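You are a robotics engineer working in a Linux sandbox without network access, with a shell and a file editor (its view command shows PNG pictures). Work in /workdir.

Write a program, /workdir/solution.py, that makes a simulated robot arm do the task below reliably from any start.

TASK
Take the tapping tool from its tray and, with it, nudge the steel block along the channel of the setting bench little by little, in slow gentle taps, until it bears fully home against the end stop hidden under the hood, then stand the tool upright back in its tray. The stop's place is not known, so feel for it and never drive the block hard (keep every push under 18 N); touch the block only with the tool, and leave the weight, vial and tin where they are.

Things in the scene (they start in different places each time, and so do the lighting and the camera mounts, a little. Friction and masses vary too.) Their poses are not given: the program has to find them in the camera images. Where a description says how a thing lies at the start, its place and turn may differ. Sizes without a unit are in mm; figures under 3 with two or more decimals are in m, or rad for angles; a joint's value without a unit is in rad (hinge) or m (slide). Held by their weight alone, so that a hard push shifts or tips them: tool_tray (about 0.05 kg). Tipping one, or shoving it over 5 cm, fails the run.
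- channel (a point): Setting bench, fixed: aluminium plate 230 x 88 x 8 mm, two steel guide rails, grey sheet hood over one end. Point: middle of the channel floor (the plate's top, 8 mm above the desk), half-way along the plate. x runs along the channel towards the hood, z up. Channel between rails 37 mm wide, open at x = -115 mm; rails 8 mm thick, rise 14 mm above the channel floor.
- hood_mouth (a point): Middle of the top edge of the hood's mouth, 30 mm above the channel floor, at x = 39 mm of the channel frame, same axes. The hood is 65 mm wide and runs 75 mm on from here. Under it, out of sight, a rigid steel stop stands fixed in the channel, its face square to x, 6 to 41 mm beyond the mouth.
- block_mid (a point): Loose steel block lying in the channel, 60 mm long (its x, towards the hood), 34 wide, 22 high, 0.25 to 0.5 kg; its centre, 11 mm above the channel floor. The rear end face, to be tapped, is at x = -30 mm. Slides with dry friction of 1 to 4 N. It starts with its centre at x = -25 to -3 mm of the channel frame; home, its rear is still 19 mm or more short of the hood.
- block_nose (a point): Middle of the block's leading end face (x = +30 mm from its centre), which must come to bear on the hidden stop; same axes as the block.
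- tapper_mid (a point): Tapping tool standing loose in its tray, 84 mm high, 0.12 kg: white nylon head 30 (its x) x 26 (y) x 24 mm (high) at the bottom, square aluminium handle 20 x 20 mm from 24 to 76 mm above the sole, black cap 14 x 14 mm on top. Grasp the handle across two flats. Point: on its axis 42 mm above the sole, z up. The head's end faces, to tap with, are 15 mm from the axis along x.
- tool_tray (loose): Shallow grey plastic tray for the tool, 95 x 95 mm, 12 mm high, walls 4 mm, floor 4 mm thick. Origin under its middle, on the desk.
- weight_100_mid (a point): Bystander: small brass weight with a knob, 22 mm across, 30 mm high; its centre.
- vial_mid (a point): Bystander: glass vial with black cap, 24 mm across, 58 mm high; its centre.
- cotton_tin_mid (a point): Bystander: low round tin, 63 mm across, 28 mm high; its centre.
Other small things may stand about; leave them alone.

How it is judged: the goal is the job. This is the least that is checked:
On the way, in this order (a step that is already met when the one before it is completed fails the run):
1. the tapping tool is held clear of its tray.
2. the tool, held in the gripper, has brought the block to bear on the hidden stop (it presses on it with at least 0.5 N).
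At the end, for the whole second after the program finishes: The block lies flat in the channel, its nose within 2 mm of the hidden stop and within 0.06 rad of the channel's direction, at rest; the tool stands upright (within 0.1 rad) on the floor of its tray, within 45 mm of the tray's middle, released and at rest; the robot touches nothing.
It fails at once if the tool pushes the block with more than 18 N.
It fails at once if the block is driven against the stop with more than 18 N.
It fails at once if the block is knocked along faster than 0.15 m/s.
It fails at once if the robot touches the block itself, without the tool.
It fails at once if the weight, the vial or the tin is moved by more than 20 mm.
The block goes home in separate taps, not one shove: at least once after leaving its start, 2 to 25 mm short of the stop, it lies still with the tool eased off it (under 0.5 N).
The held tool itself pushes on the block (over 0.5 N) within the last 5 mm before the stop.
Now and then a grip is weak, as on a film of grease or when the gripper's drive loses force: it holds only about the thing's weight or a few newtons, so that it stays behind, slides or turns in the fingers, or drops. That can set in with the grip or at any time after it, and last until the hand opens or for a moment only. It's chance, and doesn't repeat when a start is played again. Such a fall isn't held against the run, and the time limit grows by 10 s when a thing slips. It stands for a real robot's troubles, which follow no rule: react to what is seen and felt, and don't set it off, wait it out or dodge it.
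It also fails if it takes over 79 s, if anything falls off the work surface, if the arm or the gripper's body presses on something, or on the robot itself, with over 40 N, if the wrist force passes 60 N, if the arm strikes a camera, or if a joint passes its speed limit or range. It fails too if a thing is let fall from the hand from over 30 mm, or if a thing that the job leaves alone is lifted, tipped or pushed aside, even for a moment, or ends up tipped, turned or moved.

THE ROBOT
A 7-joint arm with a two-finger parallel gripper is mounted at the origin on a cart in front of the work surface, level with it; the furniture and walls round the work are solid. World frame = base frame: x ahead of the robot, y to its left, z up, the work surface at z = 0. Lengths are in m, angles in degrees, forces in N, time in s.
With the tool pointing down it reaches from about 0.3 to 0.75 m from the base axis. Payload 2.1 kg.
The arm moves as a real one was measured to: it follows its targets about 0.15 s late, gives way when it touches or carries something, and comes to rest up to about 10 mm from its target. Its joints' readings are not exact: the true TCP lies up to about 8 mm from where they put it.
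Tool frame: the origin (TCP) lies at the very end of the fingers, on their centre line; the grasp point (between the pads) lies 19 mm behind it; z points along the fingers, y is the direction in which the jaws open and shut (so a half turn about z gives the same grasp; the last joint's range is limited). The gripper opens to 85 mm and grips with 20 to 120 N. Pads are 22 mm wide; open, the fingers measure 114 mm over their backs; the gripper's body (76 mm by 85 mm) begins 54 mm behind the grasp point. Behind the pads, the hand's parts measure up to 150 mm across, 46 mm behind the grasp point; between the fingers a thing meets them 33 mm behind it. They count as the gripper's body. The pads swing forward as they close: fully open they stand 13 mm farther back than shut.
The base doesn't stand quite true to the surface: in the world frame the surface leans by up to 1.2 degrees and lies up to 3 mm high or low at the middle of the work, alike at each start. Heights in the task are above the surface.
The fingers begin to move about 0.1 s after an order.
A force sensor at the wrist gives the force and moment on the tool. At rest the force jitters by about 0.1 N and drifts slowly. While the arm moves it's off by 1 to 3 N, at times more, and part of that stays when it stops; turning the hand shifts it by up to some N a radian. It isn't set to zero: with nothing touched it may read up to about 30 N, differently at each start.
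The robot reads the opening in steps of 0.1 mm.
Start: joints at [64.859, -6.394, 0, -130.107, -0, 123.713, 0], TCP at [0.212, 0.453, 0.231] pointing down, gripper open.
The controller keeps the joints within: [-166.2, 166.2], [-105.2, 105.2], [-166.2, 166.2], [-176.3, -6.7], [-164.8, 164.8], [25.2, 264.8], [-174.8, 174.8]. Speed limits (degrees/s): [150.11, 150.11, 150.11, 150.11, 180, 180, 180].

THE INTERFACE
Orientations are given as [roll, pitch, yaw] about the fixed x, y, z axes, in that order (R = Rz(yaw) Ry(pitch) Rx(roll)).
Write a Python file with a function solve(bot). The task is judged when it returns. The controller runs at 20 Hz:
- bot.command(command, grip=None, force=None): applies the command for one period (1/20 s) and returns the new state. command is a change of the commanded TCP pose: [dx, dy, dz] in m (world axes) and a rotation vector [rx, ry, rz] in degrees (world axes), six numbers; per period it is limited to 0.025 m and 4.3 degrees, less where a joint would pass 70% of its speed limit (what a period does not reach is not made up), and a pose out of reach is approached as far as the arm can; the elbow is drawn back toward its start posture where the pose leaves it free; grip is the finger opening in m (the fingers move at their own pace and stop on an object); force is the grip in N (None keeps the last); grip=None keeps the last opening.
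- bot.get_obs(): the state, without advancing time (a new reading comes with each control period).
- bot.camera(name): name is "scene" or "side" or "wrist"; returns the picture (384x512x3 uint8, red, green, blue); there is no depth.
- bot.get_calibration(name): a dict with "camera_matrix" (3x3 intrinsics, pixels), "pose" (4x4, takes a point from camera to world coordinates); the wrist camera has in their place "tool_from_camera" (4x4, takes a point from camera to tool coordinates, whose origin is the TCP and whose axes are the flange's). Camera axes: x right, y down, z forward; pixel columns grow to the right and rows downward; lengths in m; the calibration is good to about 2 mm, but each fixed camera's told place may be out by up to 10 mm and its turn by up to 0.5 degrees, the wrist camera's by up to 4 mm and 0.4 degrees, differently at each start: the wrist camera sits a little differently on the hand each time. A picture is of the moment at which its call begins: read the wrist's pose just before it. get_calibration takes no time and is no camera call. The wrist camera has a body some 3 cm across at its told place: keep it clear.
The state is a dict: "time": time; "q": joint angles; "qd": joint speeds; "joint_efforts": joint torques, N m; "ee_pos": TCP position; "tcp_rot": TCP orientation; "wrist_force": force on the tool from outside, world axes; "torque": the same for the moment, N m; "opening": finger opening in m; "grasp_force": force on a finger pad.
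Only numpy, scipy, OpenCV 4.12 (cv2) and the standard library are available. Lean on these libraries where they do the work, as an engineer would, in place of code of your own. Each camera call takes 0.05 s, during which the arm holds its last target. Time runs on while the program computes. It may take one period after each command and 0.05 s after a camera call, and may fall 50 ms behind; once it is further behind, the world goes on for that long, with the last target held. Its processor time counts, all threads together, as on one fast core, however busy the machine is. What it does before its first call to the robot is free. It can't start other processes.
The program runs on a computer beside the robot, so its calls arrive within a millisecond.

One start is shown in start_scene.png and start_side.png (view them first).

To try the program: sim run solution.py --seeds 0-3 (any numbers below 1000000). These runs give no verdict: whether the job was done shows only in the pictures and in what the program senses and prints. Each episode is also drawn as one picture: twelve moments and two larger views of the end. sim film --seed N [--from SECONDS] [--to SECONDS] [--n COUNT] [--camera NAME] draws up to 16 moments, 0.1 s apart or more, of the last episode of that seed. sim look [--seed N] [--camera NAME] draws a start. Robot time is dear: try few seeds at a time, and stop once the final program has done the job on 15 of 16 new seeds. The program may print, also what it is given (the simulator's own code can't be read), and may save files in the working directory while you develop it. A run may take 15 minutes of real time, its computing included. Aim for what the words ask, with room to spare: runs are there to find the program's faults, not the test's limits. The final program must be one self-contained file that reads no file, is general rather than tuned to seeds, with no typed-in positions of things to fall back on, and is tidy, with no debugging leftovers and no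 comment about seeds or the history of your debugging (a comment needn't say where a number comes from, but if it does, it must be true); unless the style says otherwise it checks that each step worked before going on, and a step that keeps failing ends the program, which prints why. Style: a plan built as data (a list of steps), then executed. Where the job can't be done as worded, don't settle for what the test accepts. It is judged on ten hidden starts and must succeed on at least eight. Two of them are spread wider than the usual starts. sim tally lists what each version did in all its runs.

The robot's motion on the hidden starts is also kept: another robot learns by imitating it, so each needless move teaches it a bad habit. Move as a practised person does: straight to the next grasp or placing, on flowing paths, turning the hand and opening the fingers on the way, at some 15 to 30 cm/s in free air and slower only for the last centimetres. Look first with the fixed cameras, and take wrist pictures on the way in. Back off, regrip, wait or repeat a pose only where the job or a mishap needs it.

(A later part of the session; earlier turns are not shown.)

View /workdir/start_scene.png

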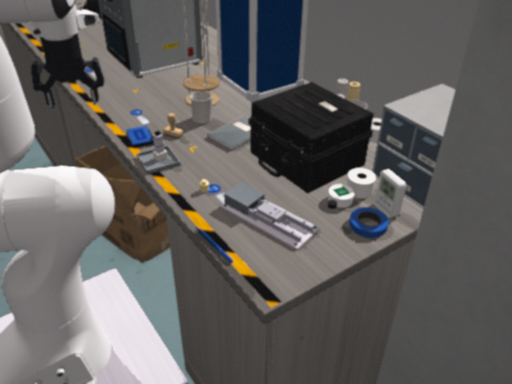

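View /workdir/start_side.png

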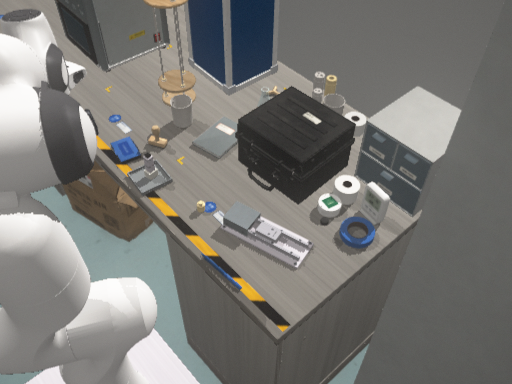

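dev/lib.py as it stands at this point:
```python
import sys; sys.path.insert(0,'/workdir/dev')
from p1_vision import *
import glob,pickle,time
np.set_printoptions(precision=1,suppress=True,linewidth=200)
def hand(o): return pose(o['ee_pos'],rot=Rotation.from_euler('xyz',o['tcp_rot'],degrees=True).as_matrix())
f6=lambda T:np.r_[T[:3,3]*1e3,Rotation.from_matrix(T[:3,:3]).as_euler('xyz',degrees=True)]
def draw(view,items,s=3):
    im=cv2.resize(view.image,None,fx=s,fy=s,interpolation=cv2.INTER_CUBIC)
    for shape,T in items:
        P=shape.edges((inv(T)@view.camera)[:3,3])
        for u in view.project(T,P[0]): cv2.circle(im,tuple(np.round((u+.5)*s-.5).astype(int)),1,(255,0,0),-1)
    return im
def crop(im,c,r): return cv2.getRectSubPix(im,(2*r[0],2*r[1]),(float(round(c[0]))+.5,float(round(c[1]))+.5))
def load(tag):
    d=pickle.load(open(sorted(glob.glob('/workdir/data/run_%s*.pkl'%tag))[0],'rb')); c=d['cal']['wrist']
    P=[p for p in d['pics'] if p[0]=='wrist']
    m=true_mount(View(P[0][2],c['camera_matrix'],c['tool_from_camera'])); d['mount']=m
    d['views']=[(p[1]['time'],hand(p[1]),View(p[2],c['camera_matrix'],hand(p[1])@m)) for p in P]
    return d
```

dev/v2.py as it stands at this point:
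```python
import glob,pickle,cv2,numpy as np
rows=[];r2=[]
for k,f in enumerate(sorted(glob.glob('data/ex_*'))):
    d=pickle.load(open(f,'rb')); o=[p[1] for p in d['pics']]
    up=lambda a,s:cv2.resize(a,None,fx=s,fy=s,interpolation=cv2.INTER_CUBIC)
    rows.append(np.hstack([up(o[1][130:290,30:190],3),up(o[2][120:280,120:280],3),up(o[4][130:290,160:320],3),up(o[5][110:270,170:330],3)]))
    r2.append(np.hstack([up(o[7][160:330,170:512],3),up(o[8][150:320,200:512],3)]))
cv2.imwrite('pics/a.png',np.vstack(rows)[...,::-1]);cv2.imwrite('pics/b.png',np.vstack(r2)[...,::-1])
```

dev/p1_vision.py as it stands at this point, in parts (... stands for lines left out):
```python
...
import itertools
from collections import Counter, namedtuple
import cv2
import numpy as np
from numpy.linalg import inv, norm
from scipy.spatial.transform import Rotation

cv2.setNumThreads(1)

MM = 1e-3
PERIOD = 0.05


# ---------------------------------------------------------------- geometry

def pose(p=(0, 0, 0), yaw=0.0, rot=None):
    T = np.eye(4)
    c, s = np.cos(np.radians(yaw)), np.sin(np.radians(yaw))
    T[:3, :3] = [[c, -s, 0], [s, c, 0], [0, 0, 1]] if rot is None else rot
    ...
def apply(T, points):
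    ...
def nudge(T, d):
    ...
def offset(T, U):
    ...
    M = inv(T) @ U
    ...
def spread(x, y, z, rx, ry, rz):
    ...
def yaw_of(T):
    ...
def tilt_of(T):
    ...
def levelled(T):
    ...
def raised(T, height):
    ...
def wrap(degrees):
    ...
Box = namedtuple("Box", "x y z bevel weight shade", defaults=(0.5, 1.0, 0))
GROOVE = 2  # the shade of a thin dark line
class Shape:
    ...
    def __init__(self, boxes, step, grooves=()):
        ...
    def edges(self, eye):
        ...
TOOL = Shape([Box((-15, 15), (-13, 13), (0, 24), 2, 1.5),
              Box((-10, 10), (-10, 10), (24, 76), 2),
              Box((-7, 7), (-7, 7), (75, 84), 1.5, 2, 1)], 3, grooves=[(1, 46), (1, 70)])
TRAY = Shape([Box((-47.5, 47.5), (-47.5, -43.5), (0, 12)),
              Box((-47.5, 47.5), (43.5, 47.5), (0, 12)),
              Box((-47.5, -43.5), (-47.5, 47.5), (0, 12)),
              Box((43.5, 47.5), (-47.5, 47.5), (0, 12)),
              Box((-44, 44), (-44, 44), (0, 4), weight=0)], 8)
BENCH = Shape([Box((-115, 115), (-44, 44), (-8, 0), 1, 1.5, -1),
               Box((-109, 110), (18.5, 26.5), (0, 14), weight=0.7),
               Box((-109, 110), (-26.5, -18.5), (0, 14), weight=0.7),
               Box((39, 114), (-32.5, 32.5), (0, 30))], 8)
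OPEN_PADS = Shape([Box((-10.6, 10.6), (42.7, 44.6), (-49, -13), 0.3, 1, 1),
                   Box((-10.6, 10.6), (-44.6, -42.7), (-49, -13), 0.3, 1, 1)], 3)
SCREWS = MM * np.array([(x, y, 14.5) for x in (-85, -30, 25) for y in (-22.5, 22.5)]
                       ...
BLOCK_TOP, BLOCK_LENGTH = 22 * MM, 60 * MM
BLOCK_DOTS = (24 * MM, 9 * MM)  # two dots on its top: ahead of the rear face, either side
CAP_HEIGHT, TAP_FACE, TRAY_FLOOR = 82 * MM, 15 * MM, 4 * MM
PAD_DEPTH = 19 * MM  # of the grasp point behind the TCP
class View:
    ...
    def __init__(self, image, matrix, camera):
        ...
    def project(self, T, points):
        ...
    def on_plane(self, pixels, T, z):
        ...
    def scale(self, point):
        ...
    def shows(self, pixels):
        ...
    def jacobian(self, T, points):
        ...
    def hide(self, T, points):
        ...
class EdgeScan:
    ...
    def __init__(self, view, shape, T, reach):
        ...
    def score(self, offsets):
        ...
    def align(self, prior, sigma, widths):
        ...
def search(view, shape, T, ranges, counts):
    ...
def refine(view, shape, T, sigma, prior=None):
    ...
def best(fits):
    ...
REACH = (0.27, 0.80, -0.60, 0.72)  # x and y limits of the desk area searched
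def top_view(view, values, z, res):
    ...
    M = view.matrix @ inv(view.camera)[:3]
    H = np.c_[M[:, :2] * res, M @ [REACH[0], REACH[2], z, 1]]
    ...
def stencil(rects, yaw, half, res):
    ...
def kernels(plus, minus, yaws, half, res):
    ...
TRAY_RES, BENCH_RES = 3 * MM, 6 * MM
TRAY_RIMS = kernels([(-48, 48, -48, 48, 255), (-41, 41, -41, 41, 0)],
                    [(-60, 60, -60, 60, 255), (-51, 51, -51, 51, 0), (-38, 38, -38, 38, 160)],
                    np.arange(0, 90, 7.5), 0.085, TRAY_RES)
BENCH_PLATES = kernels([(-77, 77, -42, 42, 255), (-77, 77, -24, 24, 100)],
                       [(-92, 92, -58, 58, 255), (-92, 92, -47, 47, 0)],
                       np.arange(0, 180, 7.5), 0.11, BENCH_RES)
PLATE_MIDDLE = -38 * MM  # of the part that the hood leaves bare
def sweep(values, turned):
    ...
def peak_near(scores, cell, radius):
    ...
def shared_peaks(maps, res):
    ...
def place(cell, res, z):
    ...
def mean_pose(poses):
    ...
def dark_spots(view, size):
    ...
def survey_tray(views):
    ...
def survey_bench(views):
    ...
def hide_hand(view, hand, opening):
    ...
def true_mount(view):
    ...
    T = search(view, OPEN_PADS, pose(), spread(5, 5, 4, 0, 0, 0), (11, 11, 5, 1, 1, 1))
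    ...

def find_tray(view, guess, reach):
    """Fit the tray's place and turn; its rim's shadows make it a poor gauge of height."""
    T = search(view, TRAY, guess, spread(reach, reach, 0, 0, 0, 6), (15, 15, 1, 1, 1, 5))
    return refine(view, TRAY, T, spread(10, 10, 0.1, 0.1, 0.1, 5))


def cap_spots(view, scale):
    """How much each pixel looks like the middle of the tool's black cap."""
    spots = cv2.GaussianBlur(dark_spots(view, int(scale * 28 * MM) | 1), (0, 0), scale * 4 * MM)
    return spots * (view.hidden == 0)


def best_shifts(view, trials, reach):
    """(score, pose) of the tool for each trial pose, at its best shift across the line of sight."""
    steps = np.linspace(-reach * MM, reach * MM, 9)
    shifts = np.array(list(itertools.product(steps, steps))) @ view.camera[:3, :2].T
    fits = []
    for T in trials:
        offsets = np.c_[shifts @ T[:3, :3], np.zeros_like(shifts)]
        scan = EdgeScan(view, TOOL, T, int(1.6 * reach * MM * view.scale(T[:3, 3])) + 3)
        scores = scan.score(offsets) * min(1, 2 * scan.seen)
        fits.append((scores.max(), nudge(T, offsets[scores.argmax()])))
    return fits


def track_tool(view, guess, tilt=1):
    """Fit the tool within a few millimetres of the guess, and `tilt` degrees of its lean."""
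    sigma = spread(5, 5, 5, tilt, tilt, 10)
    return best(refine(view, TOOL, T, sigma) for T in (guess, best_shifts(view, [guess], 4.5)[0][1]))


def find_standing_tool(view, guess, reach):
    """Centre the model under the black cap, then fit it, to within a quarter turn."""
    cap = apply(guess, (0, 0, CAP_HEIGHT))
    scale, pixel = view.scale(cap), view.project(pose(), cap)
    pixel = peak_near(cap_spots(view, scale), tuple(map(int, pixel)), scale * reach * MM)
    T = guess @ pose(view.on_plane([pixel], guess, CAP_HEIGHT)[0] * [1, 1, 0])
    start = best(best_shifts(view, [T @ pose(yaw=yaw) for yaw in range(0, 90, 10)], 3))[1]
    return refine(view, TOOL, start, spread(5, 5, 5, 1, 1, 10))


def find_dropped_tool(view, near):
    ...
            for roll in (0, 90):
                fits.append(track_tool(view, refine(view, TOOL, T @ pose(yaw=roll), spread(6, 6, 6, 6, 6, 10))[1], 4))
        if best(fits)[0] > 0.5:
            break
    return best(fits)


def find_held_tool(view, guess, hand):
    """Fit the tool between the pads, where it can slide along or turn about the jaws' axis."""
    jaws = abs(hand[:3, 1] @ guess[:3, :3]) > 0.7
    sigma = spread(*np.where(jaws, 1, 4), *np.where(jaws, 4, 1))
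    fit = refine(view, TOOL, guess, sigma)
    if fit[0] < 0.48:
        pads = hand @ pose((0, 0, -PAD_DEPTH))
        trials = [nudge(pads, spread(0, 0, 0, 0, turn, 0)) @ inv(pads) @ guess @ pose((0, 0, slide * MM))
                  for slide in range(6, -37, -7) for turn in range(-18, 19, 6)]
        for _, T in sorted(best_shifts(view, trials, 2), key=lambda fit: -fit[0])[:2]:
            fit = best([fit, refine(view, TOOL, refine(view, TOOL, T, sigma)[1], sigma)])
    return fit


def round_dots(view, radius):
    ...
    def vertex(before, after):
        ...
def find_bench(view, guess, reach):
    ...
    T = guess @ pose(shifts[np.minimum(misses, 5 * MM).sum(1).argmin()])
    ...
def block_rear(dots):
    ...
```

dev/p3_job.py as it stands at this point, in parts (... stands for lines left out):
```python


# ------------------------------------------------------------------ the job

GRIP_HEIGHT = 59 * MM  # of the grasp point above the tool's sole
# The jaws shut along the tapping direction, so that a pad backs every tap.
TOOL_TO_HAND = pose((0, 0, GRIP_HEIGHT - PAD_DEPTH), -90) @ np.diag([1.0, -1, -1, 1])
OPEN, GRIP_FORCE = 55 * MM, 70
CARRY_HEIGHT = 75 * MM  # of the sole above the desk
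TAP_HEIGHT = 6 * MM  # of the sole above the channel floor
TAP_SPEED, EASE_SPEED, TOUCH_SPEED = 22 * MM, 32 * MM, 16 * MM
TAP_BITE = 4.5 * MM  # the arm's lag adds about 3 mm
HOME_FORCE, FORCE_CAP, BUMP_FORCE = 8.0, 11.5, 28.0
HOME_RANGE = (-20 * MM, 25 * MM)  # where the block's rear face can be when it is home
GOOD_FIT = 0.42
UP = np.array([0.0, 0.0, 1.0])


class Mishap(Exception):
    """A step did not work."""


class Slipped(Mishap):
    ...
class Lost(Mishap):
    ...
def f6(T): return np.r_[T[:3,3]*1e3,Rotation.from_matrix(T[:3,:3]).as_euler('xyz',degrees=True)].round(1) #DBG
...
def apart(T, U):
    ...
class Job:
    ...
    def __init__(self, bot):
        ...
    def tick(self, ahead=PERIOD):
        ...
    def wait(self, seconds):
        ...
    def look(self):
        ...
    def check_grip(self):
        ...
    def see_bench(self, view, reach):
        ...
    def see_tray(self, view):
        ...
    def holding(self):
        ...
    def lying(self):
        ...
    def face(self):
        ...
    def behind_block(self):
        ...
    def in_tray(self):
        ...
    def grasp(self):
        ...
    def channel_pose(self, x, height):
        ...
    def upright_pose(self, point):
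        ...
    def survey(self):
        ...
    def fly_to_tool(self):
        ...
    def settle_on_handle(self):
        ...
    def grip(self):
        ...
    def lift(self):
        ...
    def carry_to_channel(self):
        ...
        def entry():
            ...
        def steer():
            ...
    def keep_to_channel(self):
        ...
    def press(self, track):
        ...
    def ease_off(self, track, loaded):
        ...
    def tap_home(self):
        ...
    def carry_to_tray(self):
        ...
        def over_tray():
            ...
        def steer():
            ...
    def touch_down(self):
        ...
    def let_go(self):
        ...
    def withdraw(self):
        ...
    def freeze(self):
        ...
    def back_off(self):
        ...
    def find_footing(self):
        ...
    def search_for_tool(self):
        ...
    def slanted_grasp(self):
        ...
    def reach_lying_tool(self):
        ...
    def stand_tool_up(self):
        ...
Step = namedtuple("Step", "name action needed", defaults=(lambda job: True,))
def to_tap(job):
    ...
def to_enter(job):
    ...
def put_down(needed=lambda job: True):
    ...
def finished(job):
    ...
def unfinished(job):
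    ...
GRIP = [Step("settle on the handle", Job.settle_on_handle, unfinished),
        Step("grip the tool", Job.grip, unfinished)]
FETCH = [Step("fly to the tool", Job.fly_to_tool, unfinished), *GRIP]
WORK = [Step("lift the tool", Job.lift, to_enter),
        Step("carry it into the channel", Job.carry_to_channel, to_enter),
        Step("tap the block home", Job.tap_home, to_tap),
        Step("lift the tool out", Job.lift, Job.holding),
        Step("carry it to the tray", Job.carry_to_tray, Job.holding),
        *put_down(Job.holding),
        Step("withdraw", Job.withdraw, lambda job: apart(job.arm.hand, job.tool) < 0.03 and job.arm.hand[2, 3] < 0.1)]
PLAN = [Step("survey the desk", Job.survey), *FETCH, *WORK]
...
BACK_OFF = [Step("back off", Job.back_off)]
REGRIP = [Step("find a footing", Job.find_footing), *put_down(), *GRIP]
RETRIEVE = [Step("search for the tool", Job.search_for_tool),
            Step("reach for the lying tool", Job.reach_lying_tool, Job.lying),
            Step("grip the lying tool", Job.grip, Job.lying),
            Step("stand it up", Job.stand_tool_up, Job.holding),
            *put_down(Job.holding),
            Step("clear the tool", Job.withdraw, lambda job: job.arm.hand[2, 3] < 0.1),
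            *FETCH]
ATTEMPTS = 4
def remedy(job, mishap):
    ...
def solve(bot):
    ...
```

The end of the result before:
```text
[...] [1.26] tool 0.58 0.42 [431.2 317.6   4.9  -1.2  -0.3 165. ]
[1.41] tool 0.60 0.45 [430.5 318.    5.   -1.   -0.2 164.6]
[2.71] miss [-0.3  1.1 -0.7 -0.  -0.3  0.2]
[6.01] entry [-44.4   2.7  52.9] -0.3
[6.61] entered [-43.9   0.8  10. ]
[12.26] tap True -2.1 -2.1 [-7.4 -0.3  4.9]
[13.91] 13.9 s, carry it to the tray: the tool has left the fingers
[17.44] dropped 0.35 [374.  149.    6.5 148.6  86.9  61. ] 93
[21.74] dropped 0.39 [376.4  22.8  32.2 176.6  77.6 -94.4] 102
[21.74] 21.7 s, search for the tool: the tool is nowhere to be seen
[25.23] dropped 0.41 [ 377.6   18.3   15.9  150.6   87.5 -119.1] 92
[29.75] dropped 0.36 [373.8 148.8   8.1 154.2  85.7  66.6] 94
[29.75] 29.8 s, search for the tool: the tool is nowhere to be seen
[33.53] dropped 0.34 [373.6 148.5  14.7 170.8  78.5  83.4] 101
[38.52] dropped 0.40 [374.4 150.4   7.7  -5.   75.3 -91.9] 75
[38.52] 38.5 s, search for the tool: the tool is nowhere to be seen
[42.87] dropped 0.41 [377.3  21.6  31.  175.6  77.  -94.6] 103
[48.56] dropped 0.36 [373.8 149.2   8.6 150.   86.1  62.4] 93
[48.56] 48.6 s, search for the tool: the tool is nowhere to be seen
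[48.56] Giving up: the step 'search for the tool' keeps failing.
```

```bash
cd /workdir; cat > dev/t10.py <<'E'
from lib import *
r=[]
for tag,t0 in(('d_417',18.2),('d_770',6.5),('d_906',14)):
    d=load(tag); V=[x for x in d['views'] if x[0]<t0][-2:]+[x for x in d['views'] if x[0]>t0][:2]
    r.append(np.hstack([v.image for t,h,v in V]))
d=load('d_698'); r.append(np.hstack([v.image for t,h,v in d['views'][1:5]]))
cv2.imwrite('pics/a.png',np.vstack(r)[...,::-1])
E
python3 dev/t10.py; sed -n '/4.[0-9]*. == /,/11.[0-9]*. /p' data/run_d_698.txt | head -80
```

View /workdir/pics/a.png

```text
[4.21] == carry it into the channel
[4.36] held 0.74 [-0.1 -0.1  0.4  0.   0.1  0.1] 19.2 69.1
[4.56] held 0.72 [-0.2 -0.   0.5  0.2  0.1  0.2] 19.2 69.1
[4.76] held 0.73 [-0.2 -0.   0.5  0.2  0.1  0.2] 23.9 0.0
[4.76] 4.8 s, carry it into the channel: the grip has gone slack
[4.76] == find a footing
[4.91] held 0.22 [ -1.4  -8.8   9.1 -13.8   0.3   0.5] 23.9 0.0
[5.11] 5.1 s, find a footing: the tool has left the fingers
[5.11] == search for the tool
[6.31] dropped 0.77 [473.7 452.5   6.5   0.6  -0.2  -9.1] 1
[6.31] == fly to the tool
[6.66] tool 0.77 0.53 [473.8 452.9   5.9   0.4  -0.2  -9.3]
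[6.81] tool 0.72 0.52 [473.6 453.3   5.1   0.4  -0.1  -9.3]
[6.96] tool 0.67 0.49 [473.9 452.7   5.7   0.2  -0.2  -9.2]
[7.16] == settle on the handle
[7.31] close 0.67 [474.  452.5   6.    0.2  -0.2  -9.3]
[7.46] close 0.67 [473.7 452.3   5.7   0.2  -0.2  -9.3]
[7.61] close 0.73 [473.7 452.6   5.7   0.5  -0.1  -9. ]
[7.76] close 0.75 [473.6 452.8   5.4   0.5  -0.1  -8.9]
[8.26] miss [-0.4  0.4 -1.4 -0.1 -0.3  0. ]
[8.26] == grip the tool
[8.81] held 0.75 [-0.2  0.2  3.9  0.7  0.2  0. ] 19.2 69.4
[8.81] == lift the tool
[8.91] 8.9 s, lift the tool: the grip has gone slack
[8.91] == find a footing
[9.06] held 0.77 [-0.  -0.1  0.5  0.1 -0.  -0. ] 20.0 9.9
[9.06] == touch down
[9.06]    D -inf [0. 0. 0.]
[9.06] == let go
[9.31] == settle on the handle
[9.46] close 0.71 [473.1 453.1   9.    0.6  -0.   -8.9]
[10.06] miss [-0.2  0.4  2.7 -0.1 -0.2 -0. ]
[10.06] == grip the tool
[10.61] held 0.76 [-0.2  0.1  0.6  0.7  0.2  0.1] 19.2 69.3
[10.61] == lift the tool
[11.11] held 0.75 [-0.1 -0.   0.1  0.   0.   0.1] 19.2 69.2
[14.11] == tap the block home
[14.16]    P [-56.3  -0.    8.9] 0.4
[14.21]    P [-56.3   0.1   7.6] 0.4
[14.26]    P [-56.1   0.3   7. ] 0.2
[14.31]    P [-55.7   0.5   6.7] 0.3
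[14.36]    P [-54.8   0.6   6.7] 0.1
[14.41]    P [-53.8   0.8   6.7] 0.3
[14.46]    P [-52.5   1.1   6.7] 0.2
[14.51]    P [-51.3   1.4   6.7] 0.6
[14.56]    P [-50.1   1.8   6.6] 0.8
[14.61]    P [-49.    2.1   6.7] -0.1
[14.66]    P [-48.    2.4   6.6] 0.2
[14.71]    P [-47.    2.7   6.6] -0.1
[14.76]    P [-46.1   3.    6.6] 0.5
[14.81]    P [-45.3   3.2   6.7] 0.5
[14.86]    P [-44.3   3.3   6.9] 0.4
[14.91]    P [-43.1   3.1   7.1] 0.7
[14.96]    P [-41.7   2.8   7.4] 0.6
[15.01]    R [-40.3   2.4   7.5]
[15.06]    R [-38.8   2.    7.5]
[15.11]    R [-37.7   1.8   7.4]
[24.41] == lift the tool out
[24.91] held 0.74 [-0.2  0.   0.4  0.2  0.2 -0.1] 19.2 69.3
[24.91] == carry it to the tray
[25.06] held 0.77 [ 0.   0.1  0.3  0.2  0.1 -0. ] 19.2 69.4
[25.26] held 0.78 [ 0.1  0.2  0.3  0.2  0.  -0. ] 19.2 69.4
[25.46] held 0.80 [0.1 0.1 0.2 0.2 0.  0. ] 19.2 69.3
[25.66] held 0.80 [ 0.1  0.1  0.1  0.1 -0.   0.1] 19.2 69.3
[25.86] held 0.66 [ 0.  -0.6 -0.7 -0.9  0.1  0.1] 19.2 69.4
[26.06] held 0.75 [ 0.1  0.2 -0.1  0.1  0.1  0.1] 19.2 69.4
[26.06] tray 0.33 [485.7 457.5   5.5  -0.    0.   15.6]
[26.26] held 0.74 [-0.   0.1  0.   0.1  0.1  0. ] 19.2 69.4
[26.26] tray 0.30 [485.6 456.5   5.5  -0.    0.   15.8]
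[26.46] held 0.72 [ 0.   0.1 -0.   0.1  0.1  0. ] 19.2 69.4
[26.46] tray 0.36 [486.5 456.4   5.5  -0.   -0.   16.3]
[26.66] held 0.75 [ 0.   0.1 -0.   0.1  0.1  0. ] 19.2 69.4
[26.66] tray 0.39 [485.6 458.7   5.5  -0.   -0.   16. ]
[27.16] == touch down
[27.16]    D 3.6 [0. 0. 0.]
[27.21]    D 1.9 [-0.  -0.  -0.1]
[27.26]    D 0.9 [-0.   0.1  0.1]
[27.31]    D 0.4 [-1.4 -0.7  4.3]
[27.31] == let go
[27.56] == withdraw
```

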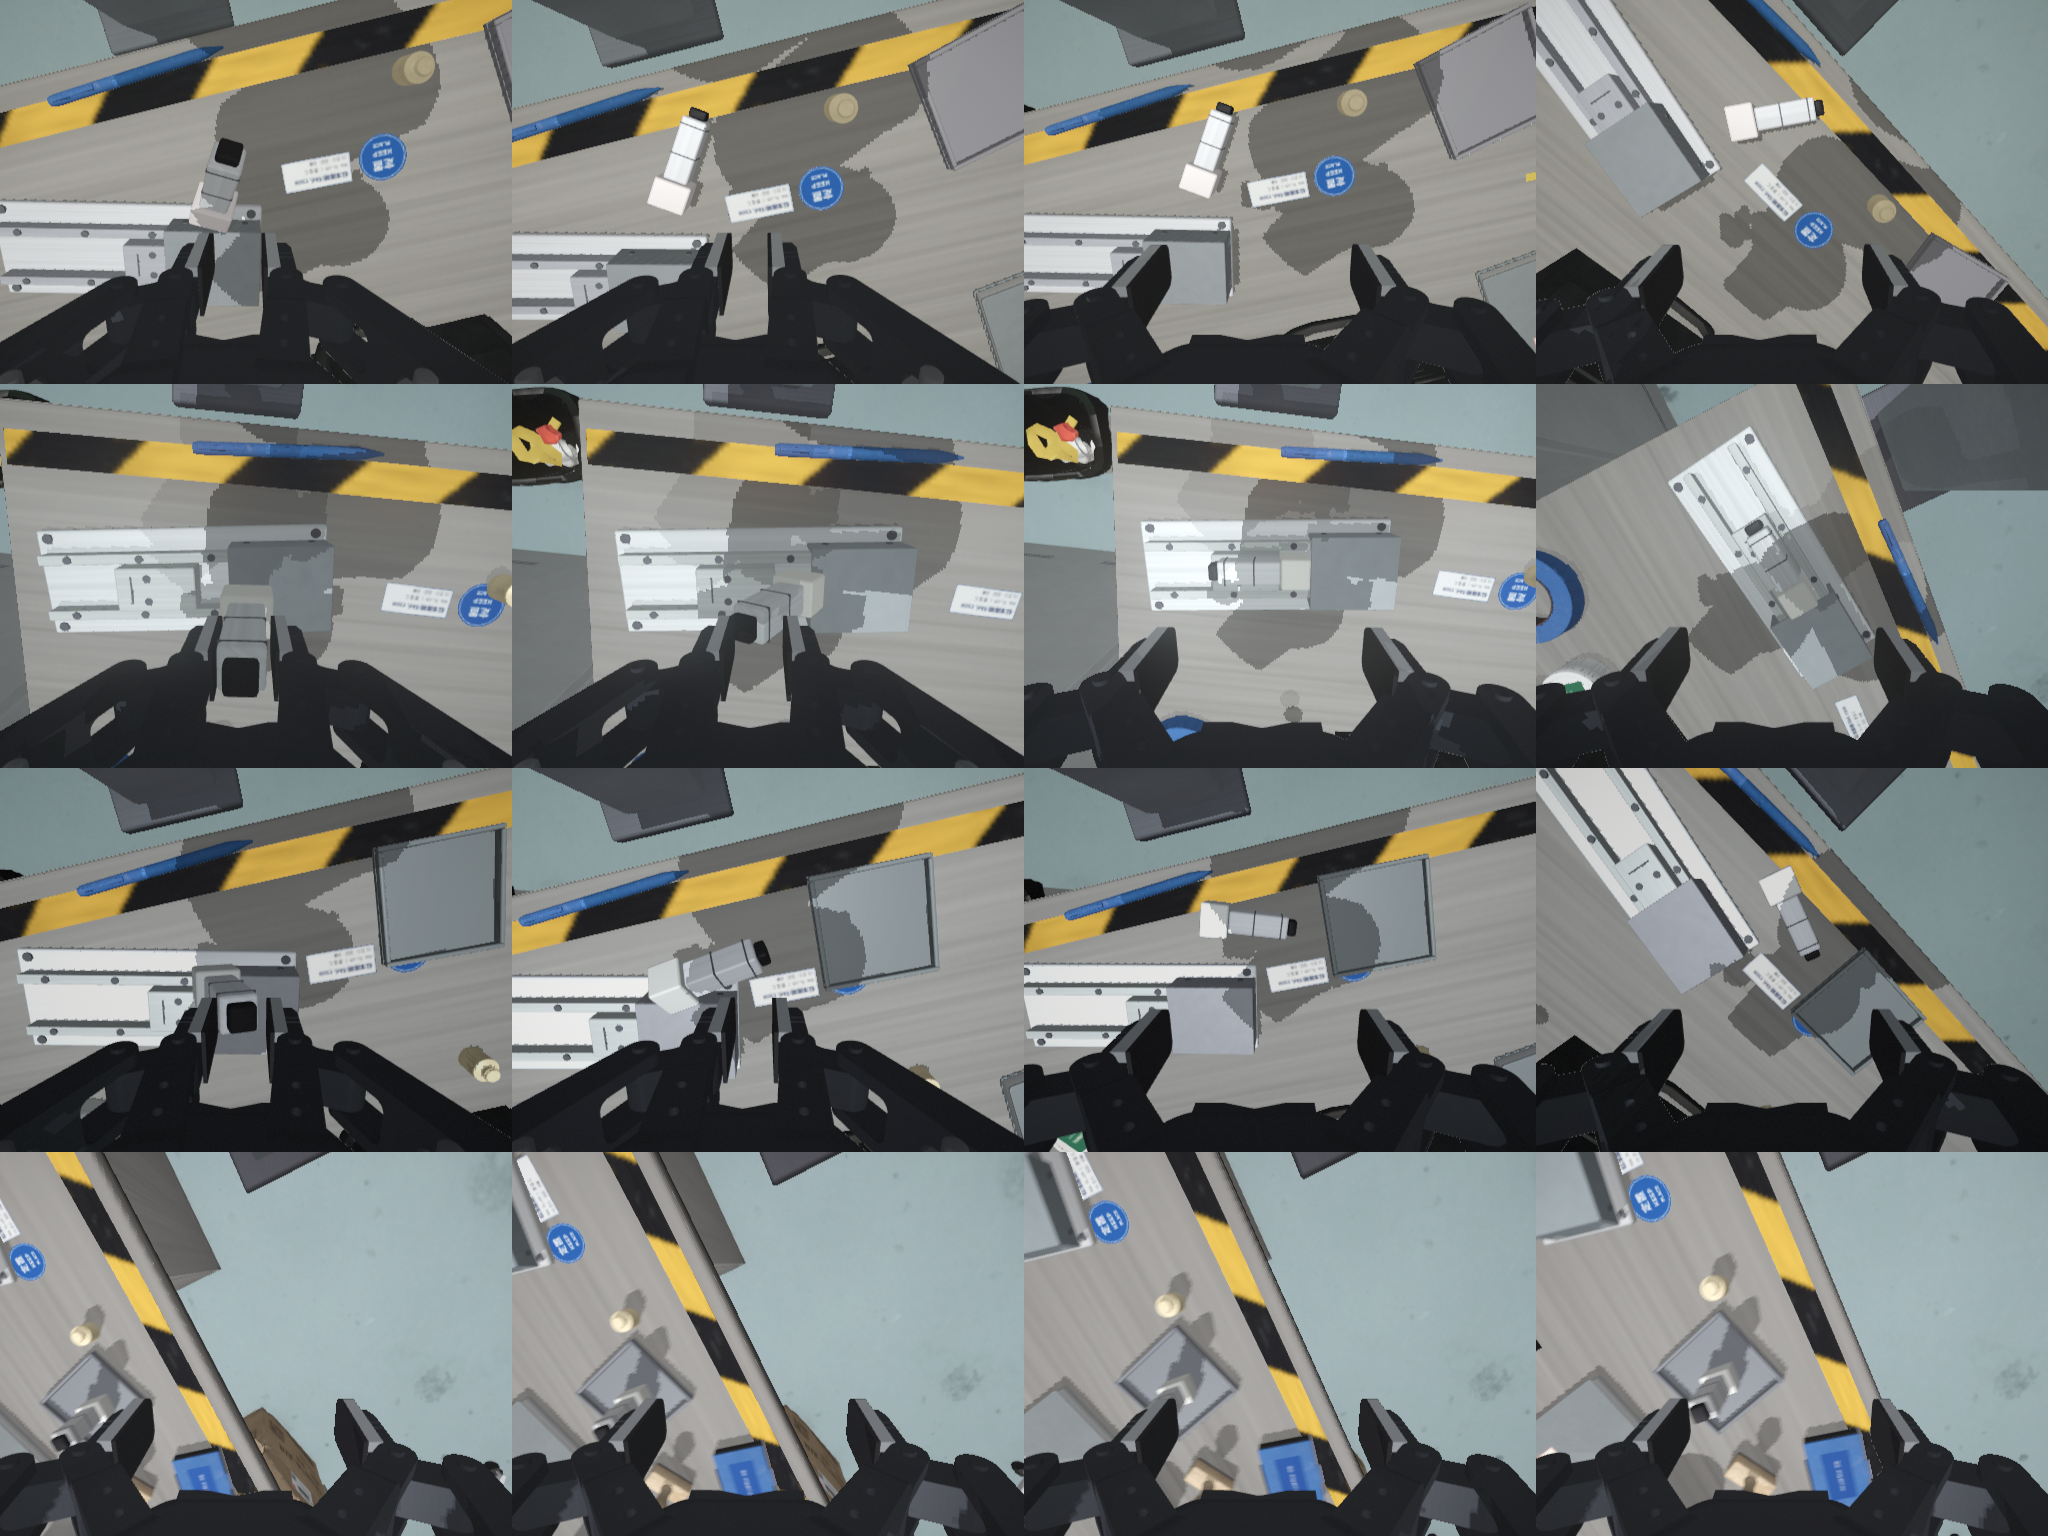

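```bash
cd /workdir; python3 - <<'E'
s=open('dev/p1_vision.py').read()
a=s.index('def cap_spots'); b=s.index('def best_shifts')
s=s[:a]+s[b:]
a=s.index('def find_standing_tool'); b=s.index('def find_held_tool')
s=s[:a]+'''def edge_maps(view):
    """Smeared edge strength at each pixel, for eight directions of the edge's normal."""
    gx, gy = (cv2.Sobel(view.log, -1, i, 1 - i, scale=0.25) for i in (1, 0))
    c, s = (cv2.transform(m, np.ones((1, 3))) for m in (gx * gx - gy * gy, 2 * gx * gy))
    gain = np.float32(view.hidden == 0) / (cv2.magnitude(c, s) + 0.015)
    maps = []
    for angle in np.arange(8) * np.pi / 4:
        along = cv2.addWeighted(c, np.cos(angle), s, np.sin(angle), 0) * gain
        maps.append(cv2.GaussianBlur(cv2.dilate(along.clip(0) ** 3, np.ones((3, 3))), (0, 0), 1))
    maps = np.array(maps)
    return maps - 0.7 * maps.mean(0)


def scour(view, trials, reach, step):
    """Slide each trial pose of the tool over a horizontal square.  Returns the poses, best first."""
    maps, steps = edge_maps(view), np.arange(-reach, reach + 1, step) * MM
    shifts = np.array(list(itertools.product(steps, steps, [0])))
    moves = np.float32(shifts @ view.camera[:3, :3] @ view.matrix.T).T
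    found = []
    for T in trials:
        point, along, _, weight, shade = TOOL.edges((inv(T) @ view.camera)[:3, 3])
        d = view.project(T, point + along * MM) - view.project(T, point)
        weight = weight * norm(d, axis=1)
        i = np.flatnonzero(weight > 0.5 * np.median(weight))[::2]
        direction = np.rint(np.arctan2(d[i, 0], -d[i, 1]) * 8 / np.pi).astype(np.int32) % 8
        h = np.float32(apply(inv(view.camera) @ T, point[i]) @ view.matrix.T)[..., None] + moves
        x, y = (np.int32(h[:, k] / h[:, 2] + 0.5).clip(0, maps.shape[2 - k] - 1) for k in (0, 1))
        scores = weight[i] @ maps.take((direction[:, None] * maps.shape[1] + y) * maps.shape[2] + x)
        found.append((scores.max() / weight[i].sum(), pose(shifts[scores.argmax()]) @ T))
    return [T for _, T in sorted(found, key=lambda fit: -fit[0])]


def find_standing_tool(view, guess, reach):
    """Fit the upright tool within reach (mm) of the guess, to within a quarter turn."""
    starts = scour(view, [guess @ pose(yaw=yaw) for yaw in range(0, 90, 15)], reach, 2.5)
    return best(track_tool(view, T) for T in starts[:2])


def find_dropped_tool(view, near):
    """Try the tool standing, at the heights of desk, rails and hood, then lying.  Returns (score, pose)."""
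    fit = best(find_standing_tool(view, pose(near + z * MM * UP), 55) for z in (4, 20, 38))
    if fit[0] > 0.55:
        return fit

    def lying(centre, heading, lean):
        rot = Rotation.from_euler("ZY", (heading, lean), degrees=True).as_matrix()
        return pose(centre, rot=rot) @ pose((0, 0, -42 * MM))

    for T in scour(view, [lying(near + 18 * MM * UP, heading, 92) for heading in range(0, 360, 8)], 132, 4)[:6]:
        pixel, heading = view.project(T, [(0, 0, 42 * MM)]), np.degrees(np.arctan2(T[1, 2], T[0, 2]))
        trials = [lying(view.on_plane(pixel, pose(), z * MM)[0], heading + turn, lean) @ pose(yaw=roll)
                  for z in (13, 22, 32, 44) for lean in (66, 80, 94, 108) for turn in (-3, 3) for roll in (0, 90)]
        for _, start in sorted(best_shifts(view, trials, 4), key=lambda fit: -fit[0])[:3]:
            fit = best([fit, track_tool(view, refine(view, TOOL, start, spread(6, 6, 6, 5, 5, 10))[1], 4)])
        if fit[0] > 0.6:
            break
    return fit


'''+s[b:]
s=s.replace("PERIOD = 0.05\n","PERIOD = 0.05\nUP = np.array([0.0, 0.0, 1.0])\n")
open('dev/p1_vision.py','w').write(s)
s=open('dev/p3_job.py').read()
s=s.replace("UP = np.array([0.0, 0.0, 1.0])\n","").replace("GRIP_HEIGHT = 59","GRIP_HEIGHT = 61")
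open('dev/p3_job.py','w').write(s)
s=open('dev/lib.py').read()
s+='''    for (t,h,v),p in zip(d['views'],P): hide_hand(v,h,p[1]['opening'])
    return d
'''
s=s.replace("    return d\n","",1)
open('dev/lib.py','w').write(s)
E
cat > dev/t11.py <<'E'
from lib import *
for f in sorted(glob.glob('data/run_[bcd]_*.pkl')):
    tag=f[9:-4]; d=load(tag); vs=[View(p[2],d['cal'][p[0]]['camera_matrix'],d['cal'][p[0]]['pose']) for p in d['pics'][:2]]
    g=survey_tray(vs)[2]; print(tag,end=' ')
    for t,h,v in d['views'][1:4]:
        t0=time.process_time(); s,T=find_standing_tool(v,g,28); t1=time.process_time(); o=track_tool(v,T@pose(yaw=90))
        print('| %.2f %.2f'%(s,o[0]),f6(T)[[0,1,2,5]],end=' ')
    print('%.3f'%(t1-t0))
r=[]
for tag,t0 in(('d_417',18.2),('d_770',6.5),('d_906',14)):
    d=load(tag); q=[]
    for t,h,v in [x for x in d['views'] if x[0]>t0][:4]:
        t0=time.process_time(); s,T=find_dropped_tool(v,h[:3,3]*[1,1,0]); print(tag,'%.2f'%s,f6(T)[:3],round(tilt_of(T)),'%.2f'%(time.process_time()-t0))
        q.append(crop(draw(v,[(TOOL,T)],4),v.project(T,[0,0,.04])*4,(240,240)))
    r.append(np.hstack(q))
cv2.imwrite('pics/a.png',np.vstack(r)[...,::-1])
E
OMP_NUM_THREADS=1 python3 dev/t11.py
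```

View /workdir/pics/a.png

```text
b_113 | 0.61 0.48 [502.2 402.7   4.5  15.2] | 0.62 0.46 [500.5 403.    5.5  14.5] | 0.70 0.44 [500.6 403.8   3.9  16.8] 0.087
b_280 | 0.53 0.65 [503.2 432.6   4.    7.9] | 0.54 0.61 [501.8 433.2   4.6   8.7] | 0.53 0.61 [501.5 433.7   4.    9.7] 0.079
b_436 | 0.67 0.47 [465.2 403.2   4.5   5.4] | 0.57 0.48 [463.7 403.8   5.4   7.7] | 0.57 0.48 [463.  404.1   5.4   6.4] 0.078
b_514 | 0.63 0.45 [497.1 394.5   5.7   1.3] | 0.61 0.43 [496.3 394.8   5.7   2.4] | 0.57 0.44 [495.8 394.9   5.7   1.6] 0.086
c_035 | 0.57 0.47 [445.9 291.5   5.8   6.8] | 0.57 0.49 [446.7 291.6   3.6   7.3] | 0.61 0.48 [446.3 291.3   3.9   6. ] 0.067
c_113 | 0.62 0.51 [502.2 402.7   4.6  15.2] | 0.64 0.47 [500.5 403.1   5.1  14.8] | 0.71 0.46 [500.4 403.9   4.   17. ] 0.053
c_130 | 0.60 0.48 [467.5 438.7   4.    4.9] | 0.49 0.43 [466.3 439.3   4.6   6.1] | 0.15 0.18 [439.5 429.5   5.3   2.5] 0.074
c_709 | 0.70 0.50 [483.7 427.8   3.8  10.2] | 0.77 0.65 [482.6 428.7   4.1  11.5] | 0.22 0.21 [467.8 401.4   3.5   5.1] 0.059
c_813 | 0.56 0.51 [498.2 389.2   4.8   7.8] | 0.66 0.52 [497.9 389.9   4.    9.7] | 0.62 0.51 [497.6 390.1   2.6  10.1] 0.070
c_855 | 0.53 0.62 [471.2 307.6   4.1   6. ] | 0.53 0.61 [469.7 309.3   5.2   5.4] | 0.60 0.63 [470.4 307.6   2.4   1.9] 0.074
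d_417 | 0.59 0.50 [412.2 428.3   4.4  32.4] | 0.61 0.50 [411.4 428.9   4.   33.4] | 0.60 0.47 [410.6 429.    3.7  32.1] 0.058
d_698 | 0.46 0.40 [489.8 462.2   4.2  -4.4] | 0.54 0.51 [489.6 462.7   2.8  -3.3] | 0.24 0.20 [452.4 473.6   4.   21.4] 0.052
d_770 | 0.53 0.58 [449.4 443.    4.3   4.1] | 0.40 0.45 [448.8 443.9   3.8   4.8] | 0.49 0.63 [448.1 445.2   4.3   1.8] 0.091
d_906 | 0.50 0.64 [430.5 318.5   4.7  74.1] | 0.42 0.57 [430.2 318.9   4.2  76.1] | 0.59 0.45 [430.7 318.2   4.7 -14.7] 0.079
d_417 0.72 [448.8 150.   15. ] 95 0.87
d_417 0.81 [449.3 150.5  16. ] 96 0.69
d_417 0.81 [449.2 150.4  16.4] 96 0.78
d_417 0.69 [448.7 149.8  15. ] 95 0.74
d_770 0.60 [458.4  61.7  39.3] 91 1.60
d_770 0.31 [440.4  -3.4   4.1] 83 1.79
d_770 0.32 [468.7 -87.8  -1. ] 79 1.80
d_770 0.29 [463.6 -68.1  49. ] 93 1.74
d_906 0.73 [392.9 153.1  13.4] 93 0.88
d_906 0.69 [393.8 153.6  11.8] 91 0.76
d_906 0.69 [393.9 153.6  11.5] 91 0.80
d_906 0.75 [392.9 153.1  14. ] 94 0.80
```

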